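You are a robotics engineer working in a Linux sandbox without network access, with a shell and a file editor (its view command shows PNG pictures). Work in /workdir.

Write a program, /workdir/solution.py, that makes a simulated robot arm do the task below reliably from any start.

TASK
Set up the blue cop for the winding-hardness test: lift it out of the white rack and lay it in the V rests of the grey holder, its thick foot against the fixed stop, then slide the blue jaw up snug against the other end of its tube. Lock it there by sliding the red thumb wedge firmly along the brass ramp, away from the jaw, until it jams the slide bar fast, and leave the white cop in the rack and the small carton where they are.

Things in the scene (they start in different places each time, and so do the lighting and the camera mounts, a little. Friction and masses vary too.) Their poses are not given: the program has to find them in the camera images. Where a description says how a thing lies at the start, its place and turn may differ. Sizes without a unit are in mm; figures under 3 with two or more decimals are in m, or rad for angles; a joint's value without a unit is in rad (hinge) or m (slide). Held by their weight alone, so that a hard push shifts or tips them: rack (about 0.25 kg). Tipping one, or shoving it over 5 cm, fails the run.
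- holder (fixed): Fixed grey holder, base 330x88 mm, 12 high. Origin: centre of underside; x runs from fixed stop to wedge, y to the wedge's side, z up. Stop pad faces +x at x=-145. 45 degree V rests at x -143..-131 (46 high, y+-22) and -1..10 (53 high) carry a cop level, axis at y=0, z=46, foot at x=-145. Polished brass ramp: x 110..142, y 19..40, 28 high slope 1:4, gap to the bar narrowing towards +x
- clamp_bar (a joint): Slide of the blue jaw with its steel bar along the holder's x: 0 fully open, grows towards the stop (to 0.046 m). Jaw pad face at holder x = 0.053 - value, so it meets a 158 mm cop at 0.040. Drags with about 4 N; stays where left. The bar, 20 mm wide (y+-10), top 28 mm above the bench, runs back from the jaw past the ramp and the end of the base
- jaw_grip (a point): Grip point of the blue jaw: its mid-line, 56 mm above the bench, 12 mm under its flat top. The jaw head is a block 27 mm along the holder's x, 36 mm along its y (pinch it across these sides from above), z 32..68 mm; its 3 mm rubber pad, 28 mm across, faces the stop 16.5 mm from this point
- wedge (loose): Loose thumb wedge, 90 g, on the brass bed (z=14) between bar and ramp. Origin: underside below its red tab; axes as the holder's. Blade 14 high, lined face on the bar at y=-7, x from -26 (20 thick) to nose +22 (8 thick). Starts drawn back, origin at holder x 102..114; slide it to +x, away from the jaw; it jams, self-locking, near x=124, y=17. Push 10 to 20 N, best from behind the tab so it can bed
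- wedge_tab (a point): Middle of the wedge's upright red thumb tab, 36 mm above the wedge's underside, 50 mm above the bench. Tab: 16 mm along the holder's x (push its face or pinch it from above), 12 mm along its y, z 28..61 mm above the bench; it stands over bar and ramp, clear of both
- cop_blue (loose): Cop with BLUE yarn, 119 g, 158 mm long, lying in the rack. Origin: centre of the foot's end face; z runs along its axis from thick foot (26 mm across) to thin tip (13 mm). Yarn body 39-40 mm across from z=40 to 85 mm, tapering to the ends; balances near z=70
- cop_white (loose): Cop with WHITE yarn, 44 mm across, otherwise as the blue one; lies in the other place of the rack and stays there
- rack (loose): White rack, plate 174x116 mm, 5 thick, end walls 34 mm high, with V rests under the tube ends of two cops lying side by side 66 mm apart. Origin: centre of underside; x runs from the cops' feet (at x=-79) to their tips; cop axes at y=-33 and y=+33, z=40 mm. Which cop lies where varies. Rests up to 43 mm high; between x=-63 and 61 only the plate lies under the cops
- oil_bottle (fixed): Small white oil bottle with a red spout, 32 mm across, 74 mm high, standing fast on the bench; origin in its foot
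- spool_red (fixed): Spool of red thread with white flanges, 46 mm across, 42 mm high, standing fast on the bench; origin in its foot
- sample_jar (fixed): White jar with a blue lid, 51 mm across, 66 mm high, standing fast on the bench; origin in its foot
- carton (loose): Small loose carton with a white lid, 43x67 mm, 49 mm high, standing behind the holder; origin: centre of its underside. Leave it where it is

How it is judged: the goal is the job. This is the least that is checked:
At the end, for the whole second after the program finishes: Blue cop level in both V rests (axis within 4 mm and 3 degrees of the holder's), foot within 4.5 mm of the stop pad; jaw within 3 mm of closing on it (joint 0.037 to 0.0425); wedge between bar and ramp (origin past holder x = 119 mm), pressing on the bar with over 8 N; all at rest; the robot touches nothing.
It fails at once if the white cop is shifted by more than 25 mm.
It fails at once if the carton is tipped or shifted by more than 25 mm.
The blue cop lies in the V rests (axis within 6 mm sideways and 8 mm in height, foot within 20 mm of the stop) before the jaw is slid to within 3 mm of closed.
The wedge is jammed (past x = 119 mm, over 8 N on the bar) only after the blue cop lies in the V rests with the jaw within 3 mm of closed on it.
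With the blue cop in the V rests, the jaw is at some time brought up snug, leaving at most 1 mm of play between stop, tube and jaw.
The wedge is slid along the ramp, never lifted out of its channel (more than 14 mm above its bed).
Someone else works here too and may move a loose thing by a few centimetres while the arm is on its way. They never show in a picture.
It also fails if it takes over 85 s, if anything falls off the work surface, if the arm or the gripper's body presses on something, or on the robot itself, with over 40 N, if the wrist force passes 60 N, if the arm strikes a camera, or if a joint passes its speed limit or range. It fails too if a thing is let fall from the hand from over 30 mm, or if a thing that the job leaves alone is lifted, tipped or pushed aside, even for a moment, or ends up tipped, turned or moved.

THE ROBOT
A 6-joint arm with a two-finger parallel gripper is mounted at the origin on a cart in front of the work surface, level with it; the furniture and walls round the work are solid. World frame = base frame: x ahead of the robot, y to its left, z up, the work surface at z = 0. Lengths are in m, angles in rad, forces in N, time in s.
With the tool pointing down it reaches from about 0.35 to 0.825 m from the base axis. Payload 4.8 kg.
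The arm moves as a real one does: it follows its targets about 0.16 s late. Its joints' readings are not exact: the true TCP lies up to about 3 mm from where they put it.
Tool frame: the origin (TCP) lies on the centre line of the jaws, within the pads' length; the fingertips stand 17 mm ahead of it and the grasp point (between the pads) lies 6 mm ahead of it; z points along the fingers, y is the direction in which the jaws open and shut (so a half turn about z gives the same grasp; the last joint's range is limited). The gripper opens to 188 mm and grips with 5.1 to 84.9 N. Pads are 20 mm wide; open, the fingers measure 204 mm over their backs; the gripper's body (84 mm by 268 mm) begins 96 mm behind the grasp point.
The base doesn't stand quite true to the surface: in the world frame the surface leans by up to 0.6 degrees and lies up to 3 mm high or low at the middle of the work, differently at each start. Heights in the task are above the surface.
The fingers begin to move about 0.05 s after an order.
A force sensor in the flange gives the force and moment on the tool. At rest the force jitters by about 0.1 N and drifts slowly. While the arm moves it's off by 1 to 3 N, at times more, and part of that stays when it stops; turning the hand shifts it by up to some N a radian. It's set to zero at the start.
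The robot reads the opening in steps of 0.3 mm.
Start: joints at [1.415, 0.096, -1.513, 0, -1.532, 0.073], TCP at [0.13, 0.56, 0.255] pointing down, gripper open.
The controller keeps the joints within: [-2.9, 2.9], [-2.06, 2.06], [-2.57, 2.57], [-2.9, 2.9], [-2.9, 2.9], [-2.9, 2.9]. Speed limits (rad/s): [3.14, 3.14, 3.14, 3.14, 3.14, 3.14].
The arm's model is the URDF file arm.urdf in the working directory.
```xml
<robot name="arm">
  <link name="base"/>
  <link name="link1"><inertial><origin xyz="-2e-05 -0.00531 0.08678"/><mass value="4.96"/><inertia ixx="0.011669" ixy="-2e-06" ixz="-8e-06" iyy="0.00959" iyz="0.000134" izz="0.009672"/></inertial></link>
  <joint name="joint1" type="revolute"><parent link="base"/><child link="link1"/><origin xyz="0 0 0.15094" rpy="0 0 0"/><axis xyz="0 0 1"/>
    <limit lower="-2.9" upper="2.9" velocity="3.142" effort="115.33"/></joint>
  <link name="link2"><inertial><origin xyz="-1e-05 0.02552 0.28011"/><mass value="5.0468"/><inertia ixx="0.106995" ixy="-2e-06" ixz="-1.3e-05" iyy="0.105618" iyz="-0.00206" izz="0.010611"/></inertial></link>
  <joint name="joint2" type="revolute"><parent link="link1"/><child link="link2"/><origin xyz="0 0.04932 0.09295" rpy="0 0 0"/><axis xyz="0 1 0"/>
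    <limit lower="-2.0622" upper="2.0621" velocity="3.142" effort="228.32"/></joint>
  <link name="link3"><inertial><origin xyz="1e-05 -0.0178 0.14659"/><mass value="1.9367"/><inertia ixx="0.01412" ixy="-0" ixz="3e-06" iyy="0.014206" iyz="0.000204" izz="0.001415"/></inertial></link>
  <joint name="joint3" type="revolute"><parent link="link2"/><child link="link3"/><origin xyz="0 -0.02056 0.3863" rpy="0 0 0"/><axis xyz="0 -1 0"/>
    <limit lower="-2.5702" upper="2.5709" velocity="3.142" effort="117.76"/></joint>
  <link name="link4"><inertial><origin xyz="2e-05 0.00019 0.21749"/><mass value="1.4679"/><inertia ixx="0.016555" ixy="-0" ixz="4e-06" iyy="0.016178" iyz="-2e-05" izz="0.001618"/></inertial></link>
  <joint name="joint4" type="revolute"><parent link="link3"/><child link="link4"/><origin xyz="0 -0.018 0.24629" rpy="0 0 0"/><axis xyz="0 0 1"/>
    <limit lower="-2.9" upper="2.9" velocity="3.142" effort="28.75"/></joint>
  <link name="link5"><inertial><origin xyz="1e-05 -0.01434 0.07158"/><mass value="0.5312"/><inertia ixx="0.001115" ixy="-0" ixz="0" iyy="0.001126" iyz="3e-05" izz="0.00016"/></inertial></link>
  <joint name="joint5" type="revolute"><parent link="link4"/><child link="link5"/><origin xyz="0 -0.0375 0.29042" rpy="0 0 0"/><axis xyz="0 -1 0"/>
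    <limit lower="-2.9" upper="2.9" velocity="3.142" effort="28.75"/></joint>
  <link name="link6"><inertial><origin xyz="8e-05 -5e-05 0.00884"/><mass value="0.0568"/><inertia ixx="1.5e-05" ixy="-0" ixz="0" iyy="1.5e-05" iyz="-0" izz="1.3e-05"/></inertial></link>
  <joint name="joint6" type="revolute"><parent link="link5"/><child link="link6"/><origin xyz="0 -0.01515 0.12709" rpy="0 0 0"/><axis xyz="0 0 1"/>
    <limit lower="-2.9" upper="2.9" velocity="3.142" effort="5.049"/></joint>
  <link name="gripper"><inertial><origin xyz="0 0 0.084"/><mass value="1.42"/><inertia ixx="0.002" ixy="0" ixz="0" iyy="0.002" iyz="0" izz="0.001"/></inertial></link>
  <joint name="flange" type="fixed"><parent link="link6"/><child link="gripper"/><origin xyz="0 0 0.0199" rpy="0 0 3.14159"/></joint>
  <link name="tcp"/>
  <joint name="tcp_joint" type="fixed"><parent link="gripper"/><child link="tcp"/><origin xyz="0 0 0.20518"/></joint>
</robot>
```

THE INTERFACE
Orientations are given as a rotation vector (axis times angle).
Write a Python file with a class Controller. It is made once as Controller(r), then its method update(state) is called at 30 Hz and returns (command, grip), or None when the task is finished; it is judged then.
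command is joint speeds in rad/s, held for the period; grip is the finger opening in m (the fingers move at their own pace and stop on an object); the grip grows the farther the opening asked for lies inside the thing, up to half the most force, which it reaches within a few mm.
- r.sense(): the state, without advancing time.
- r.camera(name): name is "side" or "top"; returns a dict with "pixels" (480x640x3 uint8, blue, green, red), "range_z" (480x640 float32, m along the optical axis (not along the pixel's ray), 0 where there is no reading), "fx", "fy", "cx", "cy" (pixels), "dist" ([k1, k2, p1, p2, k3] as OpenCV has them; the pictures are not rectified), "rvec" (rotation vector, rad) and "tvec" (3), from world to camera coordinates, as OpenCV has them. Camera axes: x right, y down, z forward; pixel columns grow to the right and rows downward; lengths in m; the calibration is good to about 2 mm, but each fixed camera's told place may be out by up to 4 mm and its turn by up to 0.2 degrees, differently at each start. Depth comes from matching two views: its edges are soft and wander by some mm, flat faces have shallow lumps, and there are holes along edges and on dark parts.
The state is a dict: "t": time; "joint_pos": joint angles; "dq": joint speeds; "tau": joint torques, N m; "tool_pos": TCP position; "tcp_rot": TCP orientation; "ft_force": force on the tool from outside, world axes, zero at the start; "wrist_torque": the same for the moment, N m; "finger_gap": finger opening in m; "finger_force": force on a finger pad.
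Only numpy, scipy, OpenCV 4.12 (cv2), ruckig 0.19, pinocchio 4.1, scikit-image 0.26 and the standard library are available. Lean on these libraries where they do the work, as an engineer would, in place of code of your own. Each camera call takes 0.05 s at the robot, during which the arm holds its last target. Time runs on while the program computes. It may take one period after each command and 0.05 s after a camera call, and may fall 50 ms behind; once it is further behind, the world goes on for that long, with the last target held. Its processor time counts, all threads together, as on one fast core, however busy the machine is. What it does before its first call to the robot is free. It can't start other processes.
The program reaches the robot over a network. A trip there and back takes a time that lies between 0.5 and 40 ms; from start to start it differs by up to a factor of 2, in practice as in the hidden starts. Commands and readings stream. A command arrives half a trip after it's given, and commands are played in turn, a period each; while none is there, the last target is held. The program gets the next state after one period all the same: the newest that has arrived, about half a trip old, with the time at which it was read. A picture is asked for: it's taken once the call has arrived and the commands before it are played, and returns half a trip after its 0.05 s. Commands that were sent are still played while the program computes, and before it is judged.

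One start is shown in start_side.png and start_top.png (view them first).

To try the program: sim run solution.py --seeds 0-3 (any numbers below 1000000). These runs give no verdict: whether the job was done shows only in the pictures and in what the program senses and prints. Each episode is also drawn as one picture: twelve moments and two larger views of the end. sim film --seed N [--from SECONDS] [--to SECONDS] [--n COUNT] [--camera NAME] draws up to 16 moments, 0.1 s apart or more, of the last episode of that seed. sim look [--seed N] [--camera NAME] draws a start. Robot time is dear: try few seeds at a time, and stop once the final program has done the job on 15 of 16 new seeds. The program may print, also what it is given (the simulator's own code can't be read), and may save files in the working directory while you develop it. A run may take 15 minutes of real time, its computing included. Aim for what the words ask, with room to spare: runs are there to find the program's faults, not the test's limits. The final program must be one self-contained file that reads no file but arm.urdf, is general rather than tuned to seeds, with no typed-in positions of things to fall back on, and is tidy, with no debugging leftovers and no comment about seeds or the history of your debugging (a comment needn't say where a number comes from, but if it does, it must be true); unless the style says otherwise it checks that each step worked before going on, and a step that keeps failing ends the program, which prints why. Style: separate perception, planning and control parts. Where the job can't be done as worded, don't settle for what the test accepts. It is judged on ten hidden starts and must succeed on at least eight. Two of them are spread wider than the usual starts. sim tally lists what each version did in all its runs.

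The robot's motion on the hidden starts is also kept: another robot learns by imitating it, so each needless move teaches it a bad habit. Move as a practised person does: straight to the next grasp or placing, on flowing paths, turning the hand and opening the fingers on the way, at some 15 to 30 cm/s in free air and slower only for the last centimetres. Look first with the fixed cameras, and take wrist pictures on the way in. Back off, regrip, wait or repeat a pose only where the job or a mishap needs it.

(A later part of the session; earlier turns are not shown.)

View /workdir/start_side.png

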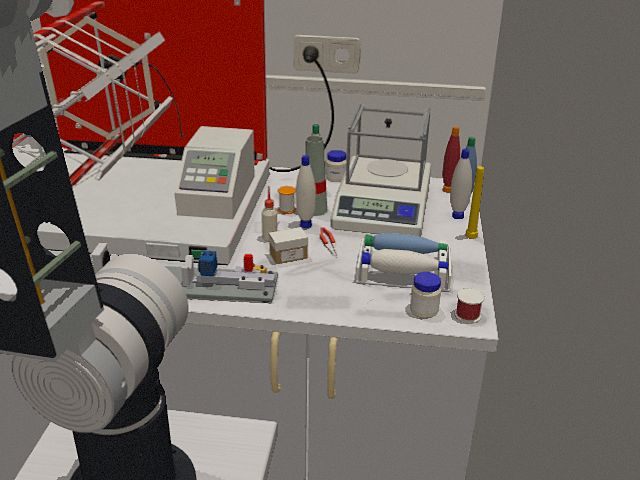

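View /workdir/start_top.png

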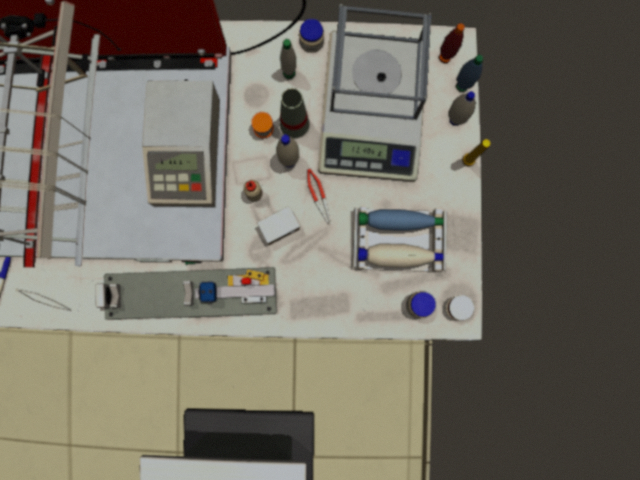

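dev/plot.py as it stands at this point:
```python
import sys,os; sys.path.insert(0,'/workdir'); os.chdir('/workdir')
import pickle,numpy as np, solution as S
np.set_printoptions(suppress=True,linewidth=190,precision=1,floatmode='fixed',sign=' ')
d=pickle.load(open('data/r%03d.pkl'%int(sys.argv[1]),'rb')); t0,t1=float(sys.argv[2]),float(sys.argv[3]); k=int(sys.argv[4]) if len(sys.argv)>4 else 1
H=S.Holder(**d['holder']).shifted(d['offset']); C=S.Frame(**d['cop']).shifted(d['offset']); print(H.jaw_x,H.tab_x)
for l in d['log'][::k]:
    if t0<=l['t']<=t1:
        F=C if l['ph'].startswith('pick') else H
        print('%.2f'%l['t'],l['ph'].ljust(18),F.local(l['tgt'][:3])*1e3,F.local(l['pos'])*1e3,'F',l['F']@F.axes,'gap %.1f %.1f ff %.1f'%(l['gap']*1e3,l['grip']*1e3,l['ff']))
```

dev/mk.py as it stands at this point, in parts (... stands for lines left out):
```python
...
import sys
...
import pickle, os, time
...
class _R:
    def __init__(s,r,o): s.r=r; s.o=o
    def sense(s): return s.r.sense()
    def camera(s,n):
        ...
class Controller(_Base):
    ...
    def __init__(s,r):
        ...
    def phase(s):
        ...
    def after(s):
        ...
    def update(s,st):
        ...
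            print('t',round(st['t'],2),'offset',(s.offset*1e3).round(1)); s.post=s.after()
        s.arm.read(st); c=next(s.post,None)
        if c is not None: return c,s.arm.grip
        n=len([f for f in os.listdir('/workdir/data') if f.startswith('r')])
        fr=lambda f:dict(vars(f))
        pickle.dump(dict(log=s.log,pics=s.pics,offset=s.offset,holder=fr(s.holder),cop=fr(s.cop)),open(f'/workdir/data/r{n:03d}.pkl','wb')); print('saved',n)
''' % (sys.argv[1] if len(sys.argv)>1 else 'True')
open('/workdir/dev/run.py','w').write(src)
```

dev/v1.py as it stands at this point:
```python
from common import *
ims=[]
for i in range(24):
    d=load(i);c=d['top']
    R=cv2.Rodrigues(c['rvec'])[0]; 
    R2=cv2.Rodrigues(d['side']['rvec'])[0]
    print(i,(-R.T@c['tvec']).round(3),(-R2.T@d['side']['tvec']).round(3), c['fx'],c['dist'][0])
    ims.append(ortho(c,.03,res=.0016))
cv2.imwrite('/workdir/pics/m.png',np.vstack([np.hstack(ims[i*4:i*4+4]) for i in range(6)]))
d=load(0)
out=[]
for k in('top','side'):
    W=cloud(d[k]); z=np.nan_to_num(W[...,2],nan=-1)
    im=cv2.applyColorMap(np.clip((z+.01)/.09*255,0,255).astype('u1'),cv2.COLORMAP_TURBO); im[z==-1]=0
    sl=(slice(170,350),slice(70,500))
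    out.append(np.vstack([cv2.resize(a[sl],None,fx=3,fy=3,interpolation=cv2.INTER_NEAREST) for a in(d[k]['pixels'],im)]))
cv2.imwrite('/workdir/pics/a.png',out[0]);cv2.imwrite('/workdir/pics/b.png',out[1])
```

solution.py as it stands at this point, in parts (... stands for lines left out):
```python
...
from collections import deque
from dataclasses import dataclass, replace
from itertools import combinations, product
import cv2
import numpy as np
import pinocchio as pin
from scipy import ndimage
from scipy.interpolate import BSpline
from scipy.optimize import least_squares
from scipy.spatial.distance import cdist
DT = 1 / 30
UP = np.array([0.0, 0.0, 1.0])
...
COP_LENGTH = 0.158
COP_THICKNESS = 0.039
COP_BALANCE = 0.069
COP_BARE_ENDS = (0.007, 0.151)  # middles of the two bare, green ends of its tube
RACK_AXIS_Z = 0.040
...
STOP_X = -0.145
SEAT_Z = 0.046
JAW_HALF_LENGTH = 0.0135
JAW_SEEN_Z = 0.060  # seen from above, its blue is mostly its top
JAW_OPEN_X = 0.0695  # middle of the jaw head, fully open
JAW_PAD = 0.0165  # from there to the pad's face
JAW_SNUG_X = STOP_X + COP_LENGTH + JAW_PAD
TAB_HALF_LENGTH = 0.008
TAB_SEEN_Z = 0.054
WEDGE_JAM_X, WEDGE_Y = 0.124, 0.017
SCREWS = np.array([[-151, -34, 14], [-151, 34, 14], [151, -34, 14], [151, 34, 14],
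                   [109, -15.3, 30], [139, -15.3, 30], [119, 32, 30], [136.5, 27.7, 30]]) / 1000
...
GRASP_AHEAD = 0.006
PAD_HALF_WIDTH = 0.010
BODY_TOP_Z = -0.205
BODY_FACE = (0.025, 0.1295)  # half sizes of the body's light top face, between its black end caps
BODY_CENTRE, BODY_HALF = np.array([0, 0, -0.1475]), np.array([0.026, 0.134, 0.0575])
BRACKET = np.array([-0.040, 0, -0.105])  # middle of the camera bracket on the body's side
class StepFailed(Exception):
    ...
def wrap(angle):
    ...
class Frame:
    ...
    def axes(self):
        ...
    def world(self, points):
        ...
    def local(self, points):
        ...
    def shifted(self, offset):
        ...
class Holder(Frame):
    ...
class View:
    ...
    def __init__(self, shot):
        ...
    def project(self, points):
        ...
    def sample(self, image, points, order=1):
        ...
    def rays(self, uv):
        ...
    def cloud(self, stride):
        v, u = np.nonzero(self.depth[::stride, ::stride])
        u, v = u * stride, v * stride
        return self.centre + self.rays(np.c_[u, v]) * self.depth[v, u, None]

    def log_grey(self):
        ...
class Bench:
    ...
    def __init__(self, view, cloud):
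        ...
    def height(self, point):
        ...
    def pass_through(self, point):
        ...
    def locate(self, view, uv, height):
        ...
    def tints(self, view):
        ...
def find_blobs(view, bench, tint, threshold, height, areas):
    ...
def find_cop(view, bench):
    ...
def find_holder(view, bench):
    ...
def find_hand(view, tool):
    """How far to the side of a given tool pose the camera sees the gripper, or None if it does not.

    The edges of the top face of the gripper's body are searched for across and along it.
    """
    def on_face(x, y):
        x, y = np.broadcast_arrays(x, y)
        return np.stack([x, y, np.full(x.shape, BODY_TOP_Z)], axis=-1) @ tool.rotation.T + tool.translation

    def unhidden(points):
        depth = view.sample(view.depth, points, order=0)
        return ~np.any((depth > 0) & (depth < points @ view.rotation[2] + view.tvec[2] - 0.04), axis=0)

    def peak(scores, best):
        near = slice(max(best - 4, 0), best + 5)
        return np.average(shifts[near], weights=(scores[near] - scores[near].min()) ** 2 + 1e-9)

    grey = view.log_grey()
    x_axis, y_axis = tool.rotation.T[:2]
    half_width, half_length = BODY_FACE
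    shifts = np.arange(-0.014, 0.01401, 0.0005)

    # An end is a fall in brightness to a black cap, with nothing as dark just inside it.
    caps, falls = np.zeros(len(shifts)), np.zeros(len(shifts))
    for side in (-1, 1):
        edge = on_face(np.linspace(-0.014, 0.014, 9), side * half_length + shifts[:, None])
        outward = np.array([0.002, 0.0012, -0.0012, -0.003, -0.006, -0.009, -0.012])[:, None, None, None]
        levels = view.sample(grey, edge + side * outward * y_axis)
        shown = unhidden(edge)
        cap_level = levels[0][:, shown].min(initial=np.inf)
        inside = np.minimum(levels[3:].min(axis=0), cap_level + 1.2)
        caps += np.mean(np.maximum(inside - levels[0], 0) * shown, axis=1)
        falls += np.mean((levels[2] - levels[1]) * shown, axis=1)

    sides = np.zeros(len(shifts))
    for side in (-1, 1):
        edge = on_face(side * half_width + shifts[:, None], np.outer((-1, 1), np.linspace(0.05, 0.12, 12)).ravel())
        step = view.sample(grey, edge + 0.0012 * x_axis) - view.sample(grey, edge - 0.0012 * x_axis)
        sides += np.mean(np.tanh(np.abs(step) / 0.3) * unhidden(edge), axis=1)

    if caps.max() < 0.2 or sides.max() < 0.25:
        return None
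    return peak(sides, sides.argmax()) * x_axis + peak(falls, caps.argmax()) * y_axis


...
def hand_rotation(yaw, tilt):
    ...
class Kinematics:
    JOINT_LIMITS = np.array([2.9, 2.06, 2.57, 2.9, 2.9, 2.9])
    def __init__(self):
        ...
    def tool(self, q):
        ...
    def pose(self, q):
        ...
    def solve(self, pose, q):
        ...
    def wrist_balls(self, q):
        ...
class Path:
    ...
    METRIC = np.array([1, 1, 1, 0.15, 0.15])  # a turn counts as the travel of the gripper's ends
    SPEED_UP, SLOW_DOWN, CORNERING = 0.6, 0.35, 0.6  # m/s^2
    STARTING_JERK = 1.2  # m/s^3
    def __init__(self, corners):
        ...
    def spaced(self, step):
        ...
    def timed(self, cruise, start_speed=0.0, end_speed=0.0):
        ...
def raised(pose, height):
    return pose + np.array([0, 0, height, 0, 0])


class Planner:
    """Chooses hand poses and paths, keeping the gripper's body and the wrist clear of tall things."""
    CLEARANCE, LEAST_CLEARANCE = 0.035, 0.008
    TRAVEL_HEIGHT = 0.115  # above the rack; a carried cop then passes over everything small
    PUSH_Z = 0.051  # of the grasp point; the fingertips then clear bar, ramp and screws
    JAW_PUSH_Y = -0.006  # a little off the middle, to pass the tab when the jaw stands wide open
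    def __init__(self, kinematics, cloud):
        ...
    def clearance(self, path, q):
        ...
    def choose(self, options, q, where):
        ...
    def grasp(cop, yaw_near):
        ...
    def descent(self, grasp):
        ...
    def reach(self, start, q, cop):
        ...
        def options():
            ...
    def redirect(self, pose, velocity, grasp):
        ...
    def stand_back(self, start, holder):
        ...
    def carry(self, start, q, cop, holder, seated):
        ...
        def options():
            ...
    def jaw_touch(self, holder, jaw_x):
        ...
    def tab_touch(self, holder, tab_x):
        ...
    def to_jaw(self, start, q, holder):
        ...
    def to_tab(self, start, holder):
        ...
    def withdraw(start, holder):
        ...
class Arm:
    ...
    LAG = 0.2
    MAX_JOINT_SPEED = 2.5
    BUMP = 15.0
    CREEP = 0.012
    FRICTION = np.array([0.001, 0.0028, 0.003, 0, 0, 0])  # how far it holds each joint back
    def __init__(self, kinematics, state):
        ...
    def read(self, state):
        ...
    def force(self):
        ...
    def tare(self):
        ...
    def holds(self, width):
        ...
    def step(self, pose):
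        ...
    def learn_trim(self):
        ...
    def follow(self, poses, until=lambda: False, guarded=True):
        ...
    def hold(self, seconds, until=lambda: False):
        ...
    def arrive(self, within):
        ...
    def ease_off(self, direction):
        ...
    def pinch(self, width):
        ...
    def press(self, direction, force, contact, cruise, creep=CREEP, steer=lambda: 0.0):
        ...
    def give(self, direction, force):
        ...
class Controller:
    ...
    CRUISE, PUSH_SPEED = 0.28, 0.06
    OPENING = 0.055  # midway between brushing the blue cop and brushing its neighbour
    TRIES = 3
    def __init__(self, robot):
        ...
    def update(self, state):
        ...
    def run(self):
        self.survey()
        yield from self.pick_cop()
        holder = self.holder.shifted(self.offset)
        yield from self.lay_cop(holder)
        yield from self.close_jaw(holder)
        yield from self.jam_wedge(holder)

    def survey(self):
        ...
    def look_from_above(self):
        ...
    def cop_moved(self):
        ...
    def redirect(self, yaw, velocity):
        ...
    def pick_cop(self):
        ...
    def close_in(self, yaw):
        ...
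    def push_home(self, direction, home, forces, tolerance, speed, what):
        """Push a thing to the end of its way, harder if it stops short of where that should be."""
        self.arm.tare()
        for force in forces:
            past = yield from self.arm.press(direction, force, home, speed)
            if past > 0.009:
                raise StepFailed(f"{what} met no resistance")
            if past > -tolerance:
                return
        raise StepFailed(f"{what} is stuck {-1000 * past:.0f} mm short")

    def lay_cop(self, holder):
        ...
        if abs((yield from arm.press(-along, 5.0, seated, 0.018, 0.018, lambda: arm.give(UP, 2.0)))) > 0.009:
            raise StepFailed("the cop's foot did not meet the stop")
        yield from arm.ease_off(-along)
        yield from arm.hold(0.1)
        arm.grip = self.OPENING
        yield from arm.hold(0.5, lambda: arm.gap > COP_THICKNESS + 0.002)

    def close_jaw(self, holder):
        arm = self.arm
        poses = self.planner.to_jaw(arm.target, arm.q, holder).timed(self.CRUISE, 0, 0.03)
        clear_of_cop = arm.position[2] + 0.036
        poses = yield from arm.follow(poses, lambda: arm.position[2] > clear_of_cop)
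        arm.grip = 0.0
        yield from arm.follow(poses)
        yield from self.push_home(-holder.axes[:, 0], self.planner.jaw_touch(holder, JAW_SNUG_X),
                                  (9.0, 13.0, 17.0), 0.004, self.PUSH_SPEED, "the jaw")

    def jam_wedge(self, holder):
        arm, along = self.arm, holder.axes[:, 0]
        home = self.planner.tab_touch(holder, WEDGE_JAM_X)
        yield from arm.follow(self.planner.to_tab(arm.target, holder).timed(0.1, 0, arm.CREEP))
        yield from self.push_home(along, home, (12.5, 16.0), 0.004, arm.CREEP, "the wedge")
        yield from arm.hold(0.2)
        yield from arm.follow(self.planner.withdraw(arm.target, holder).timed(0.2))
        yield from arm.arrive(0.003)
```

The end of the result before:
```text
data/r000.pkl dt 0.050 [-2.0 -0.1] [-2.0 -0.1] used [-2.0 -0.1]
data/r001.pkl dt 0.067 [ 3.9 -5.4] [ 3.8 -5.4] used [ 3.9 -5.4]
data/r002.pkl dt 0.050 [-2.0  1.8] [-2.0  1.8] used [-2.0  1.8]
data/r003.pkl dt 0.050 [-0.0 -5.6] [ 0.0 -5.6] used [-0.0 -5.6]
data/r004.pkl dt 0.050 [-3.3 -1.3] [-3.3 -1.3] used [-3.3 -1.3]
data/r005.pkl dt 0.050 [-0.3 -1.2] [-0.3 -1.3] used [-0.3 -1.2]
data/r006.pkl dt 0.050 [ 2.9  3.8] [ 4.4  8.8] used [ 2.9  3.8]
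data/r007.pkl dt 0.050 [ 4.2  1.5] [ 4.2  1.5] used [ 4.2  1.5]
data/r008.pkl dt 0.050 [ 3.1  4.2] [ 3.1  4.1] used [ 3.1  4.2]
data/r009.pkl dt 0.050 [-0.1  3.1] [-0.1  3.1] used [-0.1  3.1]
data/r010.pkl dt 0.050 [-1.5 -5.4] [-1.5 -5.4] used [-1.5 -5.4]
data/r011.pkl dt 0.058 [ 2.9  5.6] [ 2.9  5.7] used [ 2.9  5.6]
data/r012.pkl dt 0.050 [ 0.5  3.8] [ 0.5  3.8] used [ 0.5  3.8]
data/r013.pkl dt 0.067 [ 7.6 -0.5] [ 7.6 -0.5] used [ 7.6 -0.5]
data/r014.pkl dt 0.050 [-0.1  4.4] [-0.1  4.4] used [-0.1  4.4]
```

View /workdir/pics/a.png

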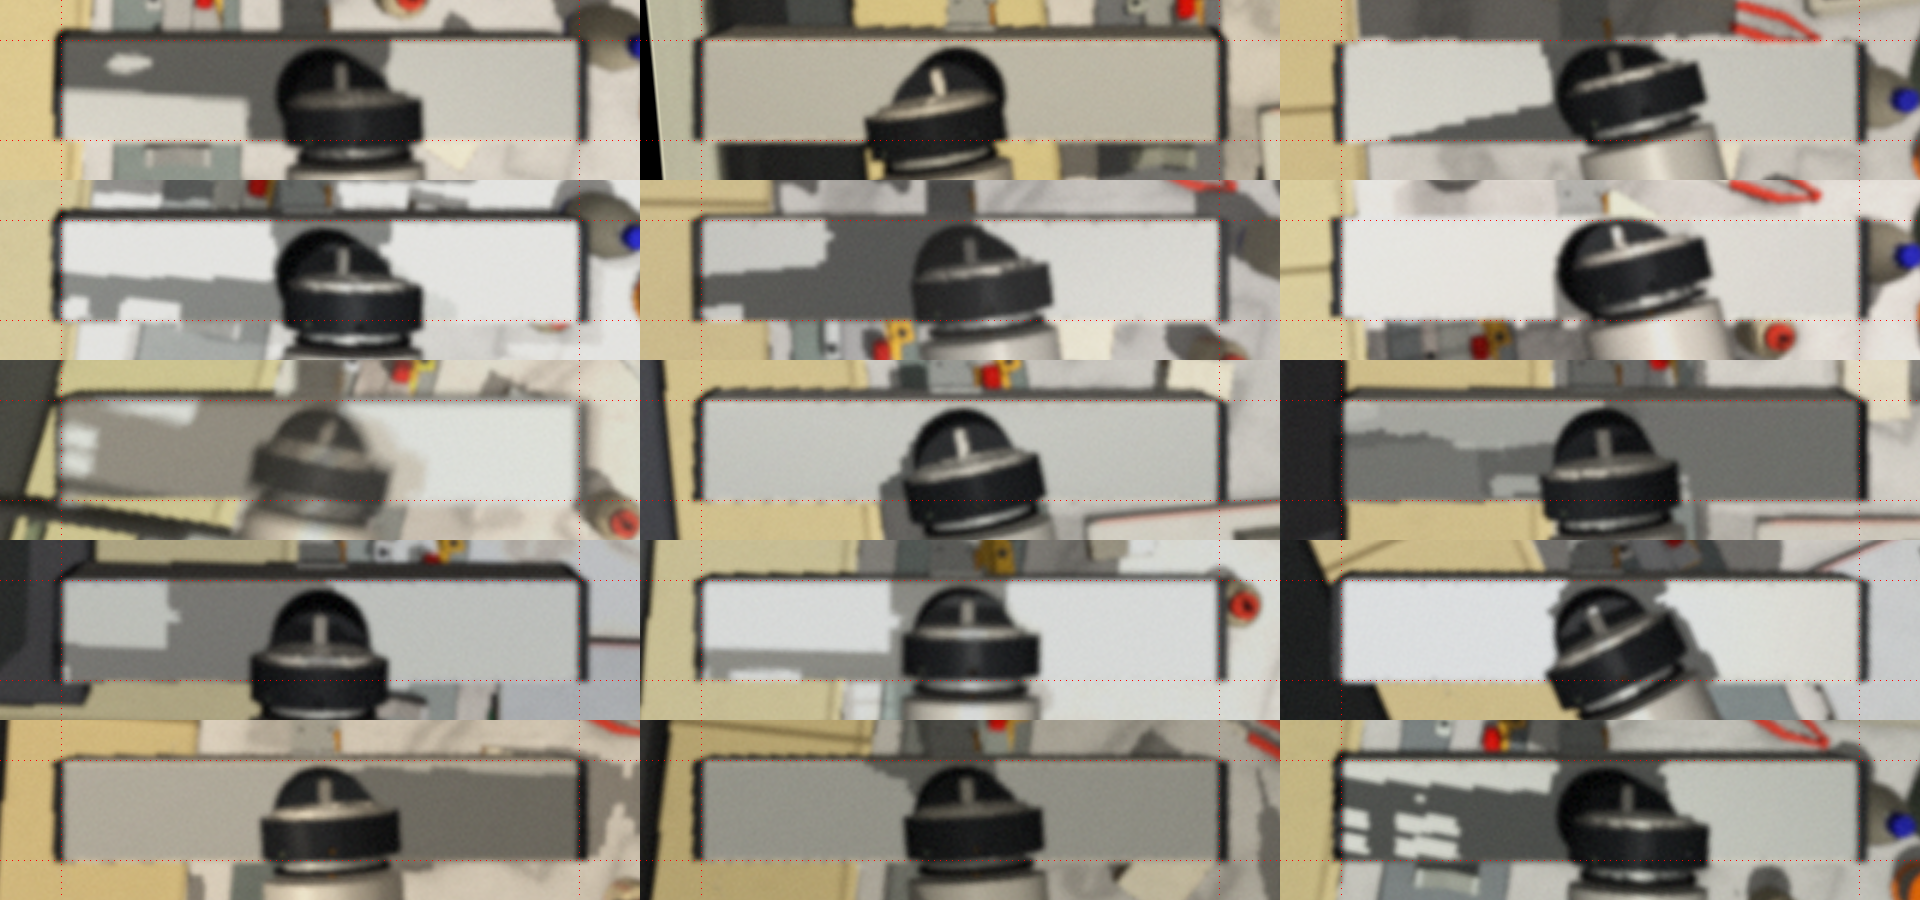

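```bash
cd /workdir; python - <<'E'
s=open('solution.py').read()
def rep(a,b):
    global s
    assert a in s,a
    s=s.replace(a,b)
rep('''    sides = np.zeros(len(shifts))
''','''    # A long side is any step in brightness, but a fall where the body's shaded flank shows beyond it.
    sides = np.zeros(len(shifts))
''')
rep('''        step = view.sample(grey, edge + 0.0012 * x_axis) - view.sample(grey, edge - 0.0012 * x_axis)
        sides += np.mean(np.tanh(np.abs(step) / 0.3) * unhidden(edge), axis=1)
''','''        outward = side * x_axis
        fall = view.sample(grey, edge - 0.0012 * outward) - view.sample(grey, edge + 0.0012 * outward)
        flank_shows = (view.centre - tool.translation) @ outward > 2 * half_width
        step = np.maximum(fall, 0) if flank_shows else np.abs(fall)
        sides += np.mean(np.tanh(step / 0.3) * unhidden(edge), axis=1)
''')
rep('''        v, u = np.nonzero(self.depth[::stride, ::stride])
''','''        """World points of the depth map, less those smeared out behind the edges of nearer things."""
        nearest = cv2.erode(np.where(self.depth > 0, self.depth, np.float32(np.inf)), np.ones((5, 5), np.uint8))
        v, u = np.nonzero(((self.depth > 0) & (self.depth < nearest + 0.05))[::stride, ::stride])
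''')
rep("CLEARANCE, LEAST_CLEARANCE = 0.035, 0.008","CLEARANCE, LEAST_CLEARANCE = 0.035, 0.005")
rep('''        yield from self.close_jaw(holder)
''','''        holder = yield from self.close_jaw(holder)
''')
rep('''        """Push a thing to the end of its way, harder if it stops short of where that should be."""
''','''        """Push a thing to the end of its way, harder if it stops short; returns how far past `home` it got."""
''')
rep('''            if past > -tolerance:
                return
''','''            if past > -tolerance:
                return past
''')
rep('''    def close_jaw(self, holder):
        arm = self.arm
''','''    def close_jaw(self, holder):
        """Push the jaw up to the cop; returns the holder with its place corrected by that touch."""
        arm, along = self.arm, holder.axes[:, 0]
''')
rep('''        yield from self.push_home(-holder.axes[:, 0], self.planner.jaw_touch(holder, JAW_SNUG_X),
                                  (9.0, 13.0, 17.0), 0.004, self.PUSH_SPEED, "the jaw")
''','''        home = self.planner.jaw_touch(holder, JAW_SNUG_X)
        past = yield from self.push_home(-along, home, (9.0, 13.0, 17.0), 0.005, self.PUSH_SPEED, "the jaw")
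        return holder.shifted(-past * along)
''')
rep('(12.5, 16.0), 0.004, arm.CREEP','(12.5, 16.0), 0.001, arm.CREEP')
open('solution.py','w').write(s)
E
python dev/rob.py; (cd dev; python t1.py | sed 's/array//g' | grep -o 'clr.*' | head -8)
python dev/mk.py
cat > dev/fake.py <<'E'
import sys
mode=sys.argv[1]
s=open('/workdir/dev/run.py').read()+'''
_L=Controller
class Controller(_L):
    MODE=%r
    def fake(s,c): return Frame(c.origin+np.array(%s),c.heading+.12)
    def survey(s):
        super().survey(); s.cop=s.fake(s.cop); s.n=0
    def look_from_above(s):
        super().look_from_above(); s.n+=1
        if s.MODE!='top' and s.n==1: s.cop=s.fake(s.cop)
    def cop_moved(s):
        m=False if s.MODE=='retry' and s.n==1 else super().cop_moved(); print('side says moved',m); return m
'''%(mode,sys.argv[2])
open('/workdir/dev/runf.py','w').write(s)
E
python dev/fake.py side "[-.03,.02,0]"; sim run dev/runf.py --seeds 112-112; python dev/fake.py retry "[0,-.045,0]"; sim run dev/runf.py --seeds 113-113;  python dev/fake.py top "[.03,.03,0]"; sim run dev/runf.py --seeds 114-114; python dev/ev.py 15 17; python dev/plot.py 15 3.8 6.5 2; sim tally | tail -4
```

```text
none max dev [ 0.0  0.0  0.0  0.0  0.0  0.0  0.0  0.0  0.0] hand [ 0.2  0.4] fails []
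dark max dev [ 0.1  0.1  0.9  0.1  0.2  0.1  0.2  0.2  0.2] hand [ 0.2  0.4] fails []
bright max dev [ 0.1  0.0  0.4  0.1  0.1  0.1  0.2  0.2  0.1] hand [ 0.2  1.1] fails []
haze max dev [ 0.1  0.2  2.9  0.1  0.6  0.4  0.9  0.4  0.5] hand [ 0.2  0.4] fails []
warm max dev [ 0.1  0.0  0.2  0.1  0.0  0.0  0.1  0.1  0.1] hand [ 0.2  0.4] fails []
cold max dev [ 0.0  0.0  0.2  0.0  0.0  0.0  0.0  0.0  0.0] hand [ 0.2  0.4] fails []
noise max dev [ 0.2  0.1  1.4  0.3  0.4  0.3  0.2  0.2  0.3] hand [ 0.2  0.4] fails []
blur max dev [ 0.4  0.2  1.0  0.4  0.2  0.2  0.2  0.1  0.1] hand [ 0.3  0.3] fails []
carry [ 479.1  129.4    0.0] -83.0 [ 501.7 -264.3   40.0] -143.0
carry [ 479.9  125.4    0.0] -85.0 [ 479.7 -312.9   40.0] -37.0
carry [ 442.0  132.2    0.0] -91.0 [ 553.5 -246.1   40.0] -115.0
reach [456.4 -23.9   0.0] -85.0 [ 641.8 -353.1   40.0] -133.0
carry [ 445.7  127.0    0.0] -84.0 [ 653.6 -375.9   40.0] -110.0
reach [442.6 -10.7   0.0] -85.0 [ 473.4 -388.5   40.0] -128.0
carry [ 469.8  114.6    0.0] -83.0 [ 505.8 -298.1   40.0] -109.0
carry [ 475.9  130.7    0.0] -88.0 [ 488.2 -261.9   40.0] -147.0
carry [ 471.7  115.4    0.0] -85.0 [ 540.7 -366.3   40.0] -43.0
reach [ 446.3   25.8    0.0] -93.0 [ 495.4 -386.5   40.0] -144.0
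reach [ 482.3   33.6    0.0] -85.0 [ 528.3 -375.4   40.0] -140.0
reach [ 482.4   48.0    0.0] -86.0 [ 551.3 -386.2   40.0] -150.0
[[  5.7   5.7   5.7  13.3   0.7   0.0   0.0]
 [ 23.7  12.6  15.0  25.3   0.7   0.0   0.0]
 [ 39.8  33.0  37.2  48.9   0.8   0.0   0.0]
 [ 57.3  40.3  44.0  61.8   0.9   0.0   0.0]
 [ 99.0  58.3  64.6  99.0   1.2   0.0   1.0]
 [ 99.0  72.3  72.3  99.0   1.6   4.0   1.0]]
clr [39.8 36.3 36.3] tilt 0 q6 -2.10 ms [33 48 12 28 17]
clr [49.7 47.7 47.7] tilt 0 q6 -1.91 ms [30 43 10 27 10]
clr [157.1  53.7  53.7] tilt 0 q6 -2.20 ms [29 41 11 20 12]
clr [151.5  43.7  43.7] tilt 0 q6 -2.21 ms [33 42 11 17 11]
clr [69.5 39.5 39.5] tilt -4 q6 -2.04 ms [26 38 12 28 33]
clr [60.9 37.5 37.5] tilt 0 q6 -2.09 ms [30 43 11 28 18]
clr [64.5 41.9 41.9] tilt 0 q6 -2.04 ms [27 40 10 23 12]
clr [80.  48.2 48.2] tilt 0 q6 -2.23 ms [33 42  8 26 16]
seed 112: ran (20.14 s, 0.07 s of it while the program computed)
  peaks (forces smoothed over 0.04 s; joint_speed as a share of its limit): {'wrist_N': 15.92, 'joint_speed': 0.31}
  printed:
    side says moved True
    side says moved False
    Done: the cop is clamped and the wedge jammed.
    t 16.93 offset [ 1.1 -3.6  4.8]
    saved 15
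seed 112 drawn, picture: /workdir/pics/film_43_112.png
1 run
seed 113: ran (23.69 s, 0.07 s of it while the program computed)
  peaks (forces smoothed over 0.04 s; joint_speed as a share of its limit): {'wrist_N': 15.17, 'joint_speed': 0.29}
  printed:
    side says moved False
    Trying again: the cop is not between the fingers.
    side says moved False
    Done: the cop is clamped and the wedge jammed.
    t 20.48 offset [-3.6 -0.6 -1.3]
    saved 16
seed 113 drawn, picture: /workdir/pics/film_44_113.png
1 run
seed 114: ran (19.2 s, 0.17 s of it while the program computed)
  peaks (forces smoothed over 0.04 s; joint_speed as a share of its limit): {'wrist_N': 15.71, 'joint_speed': 0.27}
  printed:
    side says moved False
    Done: the cop is clamped and the wedge jammed.
    t 16.02 offset [5.7 2.8 4.8]
    saved 17
seed 114 drawn, picture: /workdir/pics/film_45_114.png
1 run
15 t 16.9 off [ 1.1 -3.6  4.8] cop moved [-0.2 -0.1] jaw0 2.8 tab0 108.1 | END jaw [29.7 -0.4] tab [ 125.7   16.4] ends [-141.6   -0.5] [ 2.4 -0.4]
    joint by screws: start 2.8 (blob 2.8) end 39.9 wedge push 16.1 ff 7.6
16 t 20.5 off [-3.6 -0.6 -1.3] cop moved [-0.0  0.0] jaw0 15.4 tab0 114.7 | END jaw [30.0 -0.5] tab [ 125.9   16.2] ends [-140.5   -0.2] [ 3.4 -0.2]
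    joint by screws: start 15.6 (blob 15.4) end 40.0 wedge push 15.7 ff 7.8
17 t 16.0 off [ 5.7  2.8  4.8] cop moved [ 0.1 -0.0] jaw0 21.1 tab0 110.2 | END jaw [29.4 -0.3] tab [ 126.2   16.5] ends [-141.3    0.2] [ 2.4  0.0]
    joint by screws: start 21.5 (blob 21.1) end 40.7 wedge push 14.8 ff 7.7
0.06670961297045674 0.10807688469723355
3.83 pick_cop/close_in/follow [-72.4 -32.0 116.8] [-126.1  -42.3  126.4] F [ 0.9  0.6  1.0] gap 54.9 55.0 ff 0.0
3.89 pick_cop/close_in/follow [-58.6 -29.4 111.7] [-107.9  -38.5  124.4] F [-0.1 -0.4  0.9] gap 54.9 55.0 ff 0.0
3.96 pick_cop/close_in/follow [-47.2 -27.4 105.0] [-89.8 -34.1 121.6] F [-0.9  1.6 -0.2] gap 54.9 55.0 ff 0.0
4.03 pick_cop/close_in/follow [-38.6 -25.8  97.1] [-73.2 -31.2 117.6] F [-0.2  2.1  0.4] gap 54.9 55.0 ff 0.0
4.09 pick_cop/close_in/follow [-32.4 -24.6  87.9] [-58.5 -30.2 112.0] F [ 0.6  0.5  0.3] gap 54.9 55.0 ff 0.0
4.16 pick_cop/close_in/follow [-28.6 -23.9  77.2] [-47.7 -28.3 105.0] F [-0.2  0.9  2.0] gap 54.9 55.0 ff 0.0
4.22 pick_cop/close_in/follow [-27.5 -23.7  71.2] [-39.5 -27.1  96.6] F [ 0.6  0.4  2.6] gap 54.9 55.0 ff 0.0
4.34 pick_cop/close_in/follow [-27.3 -23.5  71.4] [-32.3 -26.8  78.9] F [ 1.8  0.4 -2.3] gap 54.9 55.0 ff 0.0
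4.41 pick_cop/close_in/follow [-26.6 -22.9  71.7] [-30.3 -26.0  74.5] F [ 0.1  0.1 -0.7] gap 54.9 55.0 ff 0.0
4.47 pick_cop/close_in/follow [-25.2 -21.7  72.4] [-28.9 -24.7  73.0] F [-0.4 -0.4 -1.6] gap 54.9 55.0 ff 0.0
4.54 pick_cop/close_in/follow [-23.0 -19.8  73.5] [-27.3 -22.9  73.4] F [-0.6 -0.1  0.5] gap 54.9 55.0 ff 0.0
4.61 pick_cop/close_in/follow [-19.5 -16.8  75.2] [-25.9 -21.0  73.9] F [-0.2 -0.2  0.1] gap 54.9 55.0 ff 0.0
4.67 pick_cop/close_in/follow [-14.8 -12.7  77.6] [-23.8 -18.7  74.7] F [-0.4 -0.2  0.3] gap 54.9 55.0 ff 0.0
4.74 pick_cop/close_in/follow [-10.2  -8.7  79.2] [-21.3 -16.4  76.0] F [-0.5 -0.2  0.9] gap 54.9 55.0 ff 0.0
4.81 pick_cop/close_in/follow [-6.5 -5.6 78.2] [-18.3 -14.0  77.7] F [-0.3 -1.1  0.6] gap 54.9 55.0 ff 0.0
4.88 pick_cop/close_in/follow [-3.6 -3.1 74.6] [-14.4 -10.9  79.2] F [-0.9 -1.6  0.7] gap 54.9 55.0 ff 0.0
5.00 pick_cop/close_in/follow [-1.5 -1.3 67.7] [-5.7 -3.0 78.0] F [ 0.1 -0.5  0.2] gap 54.9 55.0 ff 0.0
5.07 pick_cop/close_in/follow [-0.2 -0.2 57.5] [-3.8 -1.5 76.2] F [-1.0  0.1  2.1] gap 54.9 55.0 ff 0.0
5.13 pick_cop/close_in/follow [-0.0  0.0 45.1] [-2.7 -0.9 71.7] F [ 1.0 -0.1  2.9] gap 54.9 55.0 ff 0.0
5.20 pick_cop/close_in/follow [-0.0  0.0 33.9] [-1.5  0.1 64.3] F [-0.2 -1.2  1.3] gap 54.9 55.0 ff 0.0
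5.27 pick_cop/close_in/follow [-0.0 -0.0 24.4] [  0.4   2.0  54.8] F [ 0.8 -0.0  0.4] gap 54.9 55.0 ff 0.0
5.33 pick_cop/close_in/follow [-0.0 -0.0 16.4] [  0.1   1.6  43.1] F [ 0.3 -0.9 -0.8] gap 54.9 55.0 ff 0.0
5.40 pick_cop/close_in/follow [-0.0 -0.0  9.9] [-0.5  0.9 32.0] F [-0.1 -0.1 -1.0] gap 54.9 55.0 ff 0.0
5.47 pick_cop/close_in/follow [ 0.0  0.0  5.1] [-0.8  0.4 22.6] F [ 0.6 -0.0 -0.4] gap 54.9 55.0 ff 0.0
5.53 pick_cop/close_in/follow [ 0.0  0.0  1.9] [-1.0  0.1 14.9] F [ 0.3 -0.6 -0.2] gap 54.9 55.0 ff 0.0
5.60 pick_cop/close_in/follow [ 0.0  0.0  0.2] [-1.2 -0.1  8.7] F [ 0.0 -0.4 -0.4] gap 54.9 55.0 ff 0.0
5.67 pick_cop/close_in/pinch [ 0.0  0.0  0.0] [-1.2 -0.2  4.2] F [-0.0  0.6  0.5] gap 54.9 52.3 ff 0.0
5.73 pick_cop/close_in/pinch [ 0.0  0.0  0.0] [-1.2 -0.3  1.4] F [-0.5  0.1  0.2] gap 54.4 47.0 ff 0.0
5.80 pick_cop/close_in/pinch [ 0.0  0.0  0.0] [-1.2 -0.3 -0.1] F [ 0.5  0.5 -0.0] gap 50.4 41.7 ff 0.0
5.87 pick_cop/close_in/pinch [ 0.0  0.0  0.0] [-1.1 -0.2 -0.6] F [ 0.0  0.3  0.4] gap 45.6 36.3 ff 0.0
5.93 pick_cop/close_in/pinch [ 0.0  0.0  0.0] [-1.1 -0.2 -0.9] F [-0.0  0.2  0.8] gap 40.2 35.0 ff 0.0
6.00 lay_cop/follow     [ 362.3  134.9   42.0] [ 361.3  134.0   40.7] F [ 0.1 -0.2  1.2] gap 38.3 35.0 ff 42.4
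6.07 lay_cop/follow     [ 362.3  134.9   42.8] [ 361.3  134.0   40.7] F [-0.2 -0.1  1.3] gap 38.3 35.0 ff 42.4
6.13 lay_cop/follow     [ 362.3  134.9   44.6] [ 361.3  134.0   40.7] F [-0.1 -0.1  1.5] gap 38.3 35.0 ff 42.4
6.20 lay_cop/follow     [ 362.3  134.9   47.7] [ 361.3  134.0   40.7] F [-0.2 -0.3  1.3] gap 38.3 35.0 ff 42.4
6.27 lay_cop/follow     [ 362.3  134.9   52.4] [ 361.3  134.1   41.0] F [-0.6  0.2 -1.3] gap 38.3 35.0 ff 42.4
6.33 lay_cop/follow     [ 362.3  134.9   59.1] [ 361.5  134.7   44.3] F [-0.3 -0.5 -1.4] gap 38.3 35.0 ff 42.4
6.40 lay_cop/follow     [ 362.3  134.9   68.2] [ 361.9  135.8   49.8] F [-0.4  0.0 -2.3] gap 38.3 35.0 ff 42.4
6.47 lay_cop/follow     [ 362.3  134.9   79.8] [ 362.2  136.5   56.7] F [-0.4  0.1 -2.2] gap 38.3 35.0 ff 42.4
version 9, dev/runf.py: 1 runs, on seeds 112; peak wrist force 16 N, highest fall 0 mm, largest shift of a thing to be left alone 0 mm
version 10, dev/runf.py: 1 runs, on seeds 113; peak wrist force 15 N, highest fall 0 mm, largest shift of a thing to be left alone 0 mm
version 11, dev/runf.py: 1 runs, on seeds 114; peak wrist force 16 N, highest fall 0 mm, largest shift of a thing to be left alone 2 mm
The program as it stands hasn't run.
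```

```bash
cd /workdir; cat > dev/sp.py <<'E'
import pickle,numpy as np,cv2
im=np.full((900,1700,3),255,'u1')
for r,n in enumerate((14,17)):
    log=pickle.load(open('/workdir/data/r%03d.pkl'%n,'rb'))['log']; t=np.array([l['t'] for l in log]); P=np.array([l['pos'] for l in log])
    print(n,[(round(a,2),round(b,3)) for a,b in zip(t,np.diff(t)) if b>.045])
    v=np.linalg.norm(np.diff(P,axis=0),axis=1)/np.maximum(np.diff(t),1e-3); y0=280+r*300
    for k in range(4): cv2.line(im,(0,y0-k*80),(1700,y0-k*80),(200,200,200))
    cv2.polylines(im,[np.c_[t[1:]*100,y0-v*800].astype('i4')],False,(200,0,0)); cv2.polylines(im,[np.c_[t*100,y0-np.array([l['gap'] for l in log])*1200].astype('i4')],False,(0,150,0))
    cv2.polylines(im,[np.c_[(0.6-P[:,1])*1100+r*500,895-P[:,2]*1100].astype('i4')],False,(0,0,200) if r else (0,0,0))
cv2.imwrite('/workdir/pics/a.png',im)
E
python dev/sp.py; cat solution.py | sed -n '/^class Arm/,$p'
```

View /workdir/pics/a.png

```text
14 [(np.float64(0.0), np.float64(0.225)), (np.float64(3.49), np.float64(0.083)), (np.float64(4.44), np.float64(0.092))]
17 [(np.float64(0.0), np.float64(0.317)), (np.float64(3.48), np.float64(0.083)), (np.float64(4.47), np.float64(0.092))]
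class Arm:
    """Turns hand poses into joint speeds. Its motions are generators that yield once a period."""
    LAG = 0.2
    MAX_JOINT_SPEED = 2.5
    BUMP = 15.0
    CREEP = 0.012
    FRICTION = np.array([0.001, 0.0028, 0.003, 0, 0, 0])  # how far it holds each joint back

    def __init__(self, kinematics, state):
        self.kinematics = kinematics
        self.q = np.array(state["joint_pos"])
        self.sent = self.q.copy()
        self.trim = np.zeros(6)
        self.friction_lead = np.zeros(6)
        self.target = kinematics.pose(self.q)
        self.velocity = np.zeros(5)
        self.grip = state["finger_gap"]
        self.history = deque([(state["t"], self.q)], maxlen=20)
        self.forces = deque(maxlen=6)
        self.zero = np.zeros(3)
        self.read(state)

    def read(self, state):
        self.state = state
        self.position = self.kinematics.pose(np.asarray(state["joint_pos"]))[:3]
        self.gap = state["finger_gap"]
        self.forces.append(np.asarray(state["ft_force"]))

    @property
    def force(self):
        return self.forces[-1] - self.zero

    def tare(self):
        self.zero = np.mean(self.forces, axis=0)

    def holds(self, width):
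        return self.state["finger_force"] > 4 and abs(self.gap - width) < 0.003

    def step(self, pose):
        """Joint speeds that take the target to a pose in one period."""
        self.velocity, self.target = (pose - self.target) / DT, pose
        q = self.kinematics.solve(pose, self.q)
        self.friction_lead = np.clip(self.friction_lead + 6 * (q - self.q), -self.FRICTION, self.FRICTION)
        self.q = q
        self.history.append((self.state["t"], q))
        limits = Kinematics.JOINT_LIMITS - 0.02
        goal = np.clip(q + self.trim + self.friction_lead, -limits, limits)
        speeds = np.clip((goal - self.sent) / DT, -self.MAX_JOINT_SPEED, self.MAX_JOINT_SPEED)
        self.sent = self.sent + speeds * DT
        return speeds

    def learn_trim(self):
        """Take out the standing error of each joint's servo while that joint moves slowly."""
        times, angles = map(np.array, zip(*self.history))
        due = np.array([np.interp(self.state["t"] - self.LAG, times, joint) for joint in angles.T])
        slow = np.exp(-(np.ptp(angles[-10:], axis=0) / 0.025) ** 2)
        self.trim = np.clip(self.trim + 0.06 * slow * (due - self.state["joint_pos"]), -0.012, 0.012)

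    def follow(self, poses, until=lambda: False, guarded=True):
        """Follow poses through free air; returns those that were left when `until` came true."""
        for i, pose in enumerate(poses):
            if until():
                return poses[i:]
            if guarded and np.linalg.norm(self.force) - np.linalg.norm(self.forces[0] - self.zero) > self.BUMP:
                raise StepFailed("the hand bumped into something")
            if i * DT > 2 * self.LAG:
                self.learn_trim()
            yield self.step(pose)
        return poses[:0]

    def hold(self, seconds, until=lambda: False):
        for _ in range(round(seconds / DT)):
            if until():
                return
            yield self.step(self.target)

    def arrive(self, within):
        yield from self.hold(0.5, lambda: np.linalg.norm(self.position - self.target[:3]) < within)

    def ease_off(self, direction):
        """Take back the target's lead over the hand along a direction, and with it the pressure."""
        lead = max((self.target[:3] - self.position) @ direction, 0)
        for _ in range(2):
            yield self.step(self.target - np.r_[lead / 2 * direction, 0, 0])

    def pinch(self, width):
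        """Close gently on a thing; returns whether something of about its width is held."""
        for _ in range(25):
            self.grip = max(self.grip - 0.08 * DT, width - 0.004)
            yield self.step(self.target)
            if self.holds(width):
                self.grip = width - 0.004
                return True
        return False

    def press(self, direction, force, contact, cruise, creep=CREEP, steer=lambda: 0.0):
        """Move along a direction until it is resisted with a force; returns how far past `contact`.

        The hand slows to a creep before the point where contact is expected, and gives up 10 mm
        beyond it. `steer` gives a velocity to add across the direction.
        """
        speed = max(self.velocity[:3] @ direction, 0)
        while -self.force @ direction < force and (self.position - contact) @ direction < 0.010:
            left = (contact - self.target[:3]) @ direction
            if left < -0.025:
                raise StepFailed("the arm does not follow its target")
            speed = min(speed + 0.4 * DT, cruise, np.sqrt(creep ** 2 + 2 * 0.2 * max(left - 0.001, 0)))
            yield self.step(self.target + np.r_[speed * direction + steer(), 0, 0] * DT)
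        return (self.position - contact) @ direction

    def give(self, direction, force):
        """A velocity along a direction that brings the contact force along it towards a value."""
        return direction * np.clip(0.0005 * (self.force @ direction - force), -0.004, 0.004)


class Controller:
    """Runs the steps of the job in turn and checks each one."""
    CRUISE, PUSH_SPEED = 0.28, 0.06
    OPENING = 0.055  # midway between brushing the blue cop and brushing its neighbour
    TRIES = 3

    def __init__(self, robot):
        cv2.setNumThreads(1)
        self.robot = robot
        self.kinematics = Kinematics()
        self.arm = self.planner = None
        self.bench = self.side_bench = self.holder = self.cop = self.first_sightings = None
        self.offset = np.zeros(3)  # from the top camera's coordinates to the arm's
        self.job = self.run()

    def update(self, state):
        if self.arm is None:
            self.arm = Arm(self.kinematics, state)
        else:
            self.arm.read(state)
        try:
            return next(self.job), float(self.arm.grip)
        except StopIteration:
            print("Done: the cop is clamped and the wedge jammed.")
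        except StepFailed as failure:
            print(f"Stopped: {failure}.")
        return None

    def run(self):
        self.survey()
        yield from self.pick_cop()
        holder = self.holder.shifted(self.offset)
        yield from self.lay_cop(holder)
        holder = yield from self.close_jaw(holder)
        yield from self.jam_wedge(holder)

    def survey(self):
        """Find everything in the fixed cameras before moving."""
        for tries_left in reversed(range(self.TRIES)):
            top, side = View(self.robot.camera("top")), View(self.robot.camera("side"))
            cloud = top.cloud(2)
            try:
                self.bench, self.side_bench = Bench(top, cloud[::2]), Bench(side, side.cloud(4))
                self.holder = find_holder(top, self.bench)
                self.cop = find_cop(top, self.bench)
                if self.cop is None:
                    raise StepFailed("the blue cop is not in view")
                break
            except StepFailed:
                if not tries_left:
                    raise
        self.first_sightings = self.cop, find_cop(side, self.side_bench)
        self.offset[2] = -self.bench.height((self.holder.origin + self.cop.origin) / 2)
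        self.planner = Planner(self.kinematics, cloud + self.offset)

    def look_from_above(self):
        """Find the cop again, and the gripper to tie the camera to the arm."""
        before = self.arm.state
        view = View(self.robot.camera("top"))
        after = self.robot.sense()
        share = 1 - 0.05 / max(after["t"] - before["t"], 0.05)  # the picture is taken as its 0.05 s begin
        tool = self.kinematics.tool(before["joint_pos"] + share * (after["joint_pos"] - before["joint_pos"]))
        aside = find_hand(view, pin.SE3(tool.rotation, tool.translation - self.offset))
        if aside is not None:
            self.offset = self.offset - aside
        self.cop = find_cop(view, self.bench) or self.cop

    def cop_moved(self):
        """Check in the side camera, which the hand does not block, that the cop still lies as thought."""
        top_then, side_then = self.first_sightings
        side_now = find_cop(View(self.robot.camera("side")), self.side_bench)
        if side_then is None or side_now is None:
            return False
        cop = Frame(top_then.origin + side_now.origin - side_then.origin,
                    top_then.heading + wrap(2 * (side_now.heading - side_then.heading)) / 2)
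        if np.linalg.norm(cop.origin - self.cop.origin) < 0.005 and abs(wrap(cop.heading - self.cop.heading)) < 0.08:
            return False
        self.cop = cop
        return True

    def redirect(self, yaw, velocity):
        """Poses that lead from the present target, left with a velocity, to the cop as last seen."""
        grasp = self.planner.grasp(self.cop.shifted(self.offset), yaw)
        path = self.planner.redirect(self.arm.target, velocity, grasp)
        return path.timed(self.CRUISE, np.linalg.norm(velocity * Path.METRIC))

    def pick_cop(self):
        arm = self.arm
        poses = self.planner.reach(arm.target, arm.q, self.cop.shifted(self.offset)).timed(self.CRUISE)
        arm.grip = self.OPENING
        yield from arm.follow(poses, lambda: np.linalg.norm(arm.position[:2] - self.cop.origin[:2]) < 0.24)
        for tries_left in reversed(range(self.TRIES)):
            try:
                yield from self.close_in(poses[-1, 3])
                return
            except StepFailed as failure:
                if not tries_left:
                    raise
                print(f"Trying again: {failure}.")
            arm.grip = self.OPENING
            yield from arm.ease_off(-UP)
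            yield from arm.follow(self.planner.stand_back(arm.target, self.holder).timed(self.CRUISE), guarded=False)
            yield from arm.arrive(0.005)

    def close_in(self, yaw):
        """The last of the way to the cop, looking twice on the move in case it has been shifted."""
        arm = self.arm
        self.look_from_above()
        poses = self.redirect(yaw, arm.velocity)
        for _ in range(self.TRIES):
            grasp = poses[-1]
            poses = yield from arm.follow(poses, lambda: np.linalg.norm(arm.target[:3] - grasp[:3]) < 0.075)
            if not self.cop_moved():
                break
            poses = self.redirect(yaw, np.zeros(5))
        yield from arm.follow(poses)
        yield from arm.arrive(0.008)
        if not (yield from arm.pinch(COP_THICKNESS)):
            raise StepFailed("the cop is not between the fingers")

    def push_home(self, direction, home, forces, tolerance, speed, what):
        """Push a thing to the end of its way, harder if it stops short; returns how far past `home` it got."""
        self.arm.tare()
        for force in forces:
            past = yield from self.arm.press(direction, force, home, speed)
            if past > 0.009:
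                raise StepFailed(f"{what} met no resistance")
            if past > -tolerance:
                return past
        raise StepFailed(f"{what} is stuck {-1000 * past:.0f} mm short")

    def lay_cop(self, holder):
        arm, along = self.arm, holder.axes[:, 0]
        in_hand = self.cop.shifted(self.offset).local(arm.position)
        seated = holder.world([STOP_X + COP_BALANCE + in_hand[0], 0, SEAT_Z + in_hand[2]])
        path = self.planner.carry(arm.target, arm.q, self.cop, holder, seated)
        yield from arm.follow(path.timed(self.CRUISE, 0, arm.CREEP))
        if not arm.holds(COP_THICKNESS):
            raise StepFailed("the cop slipped out of the fingers")
        yield from self.push_home(-UP, seated, (3.0, 10.0, 16.0), 0.005, arm.CREEP, "the cop")
        yield from arm.ease_off(-UP)
        if abs((yield from arm.press(-along, 5.0, seated, 0.018, 0.018, lambda: arm.give(UP, 2.0)))) > 0.009:
            raise StepFailed("the cop's foot did not meet the stop")
        yield from arm.ease_off(-along)
        yield from arm.hold(0.1)
        arm.grip = self.OPENING
        yield from arm.hold(0.5, lambda: arm.gap > COP_THICKNESS + 0.002)

    def close_jaw(self, holder):
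        """Push the jaw up to the cop; returns the holder with its place corrected by that touch."""
        arm, along = self.arm, holder.axes[:, 0]
        poses = self.planner.to_jaw(arm.target, arm.q, holder).timed(self.CRUISE, 0, 0.03)
        clear_of_cop = arm.position[2] + 0.036
        poses = yield from arm.follow(poses, lambda: arm.position[2] > clear_of_cop)
        arm.grip = 0.0
        yield from arm.follow(poses)
        home = self.planner.jaw_touch(holder, JAW_SNUG_X)
        past = yield from self.push_home(-along, home, (9.0, 13.0, 17.0), 0.005, self.PUSH_SPEED, "the jaw")
        return holder.shifted(-past * along)

    def jam_wedge(self, holder):
        arm, along = self.arm, holder.axes[:, 0]
        home = self.planner.tab_touch(holder, WEDGE_JAM_X)
        yield from arm.follow(self.planner.to_tab(arm.target, holder).timed(0.1, 0, arm.CREEP))
        yield from self.push_home(along, home, (12.5, 16.0), 0.001, arm.CREEP, "the wedge")
        yield from arm.hold(0.2)
        yield from arm.follow(self.planner.withdraw(arm.target, holder).timed(0.2))
        yield from arm.arrive(0.003)
```

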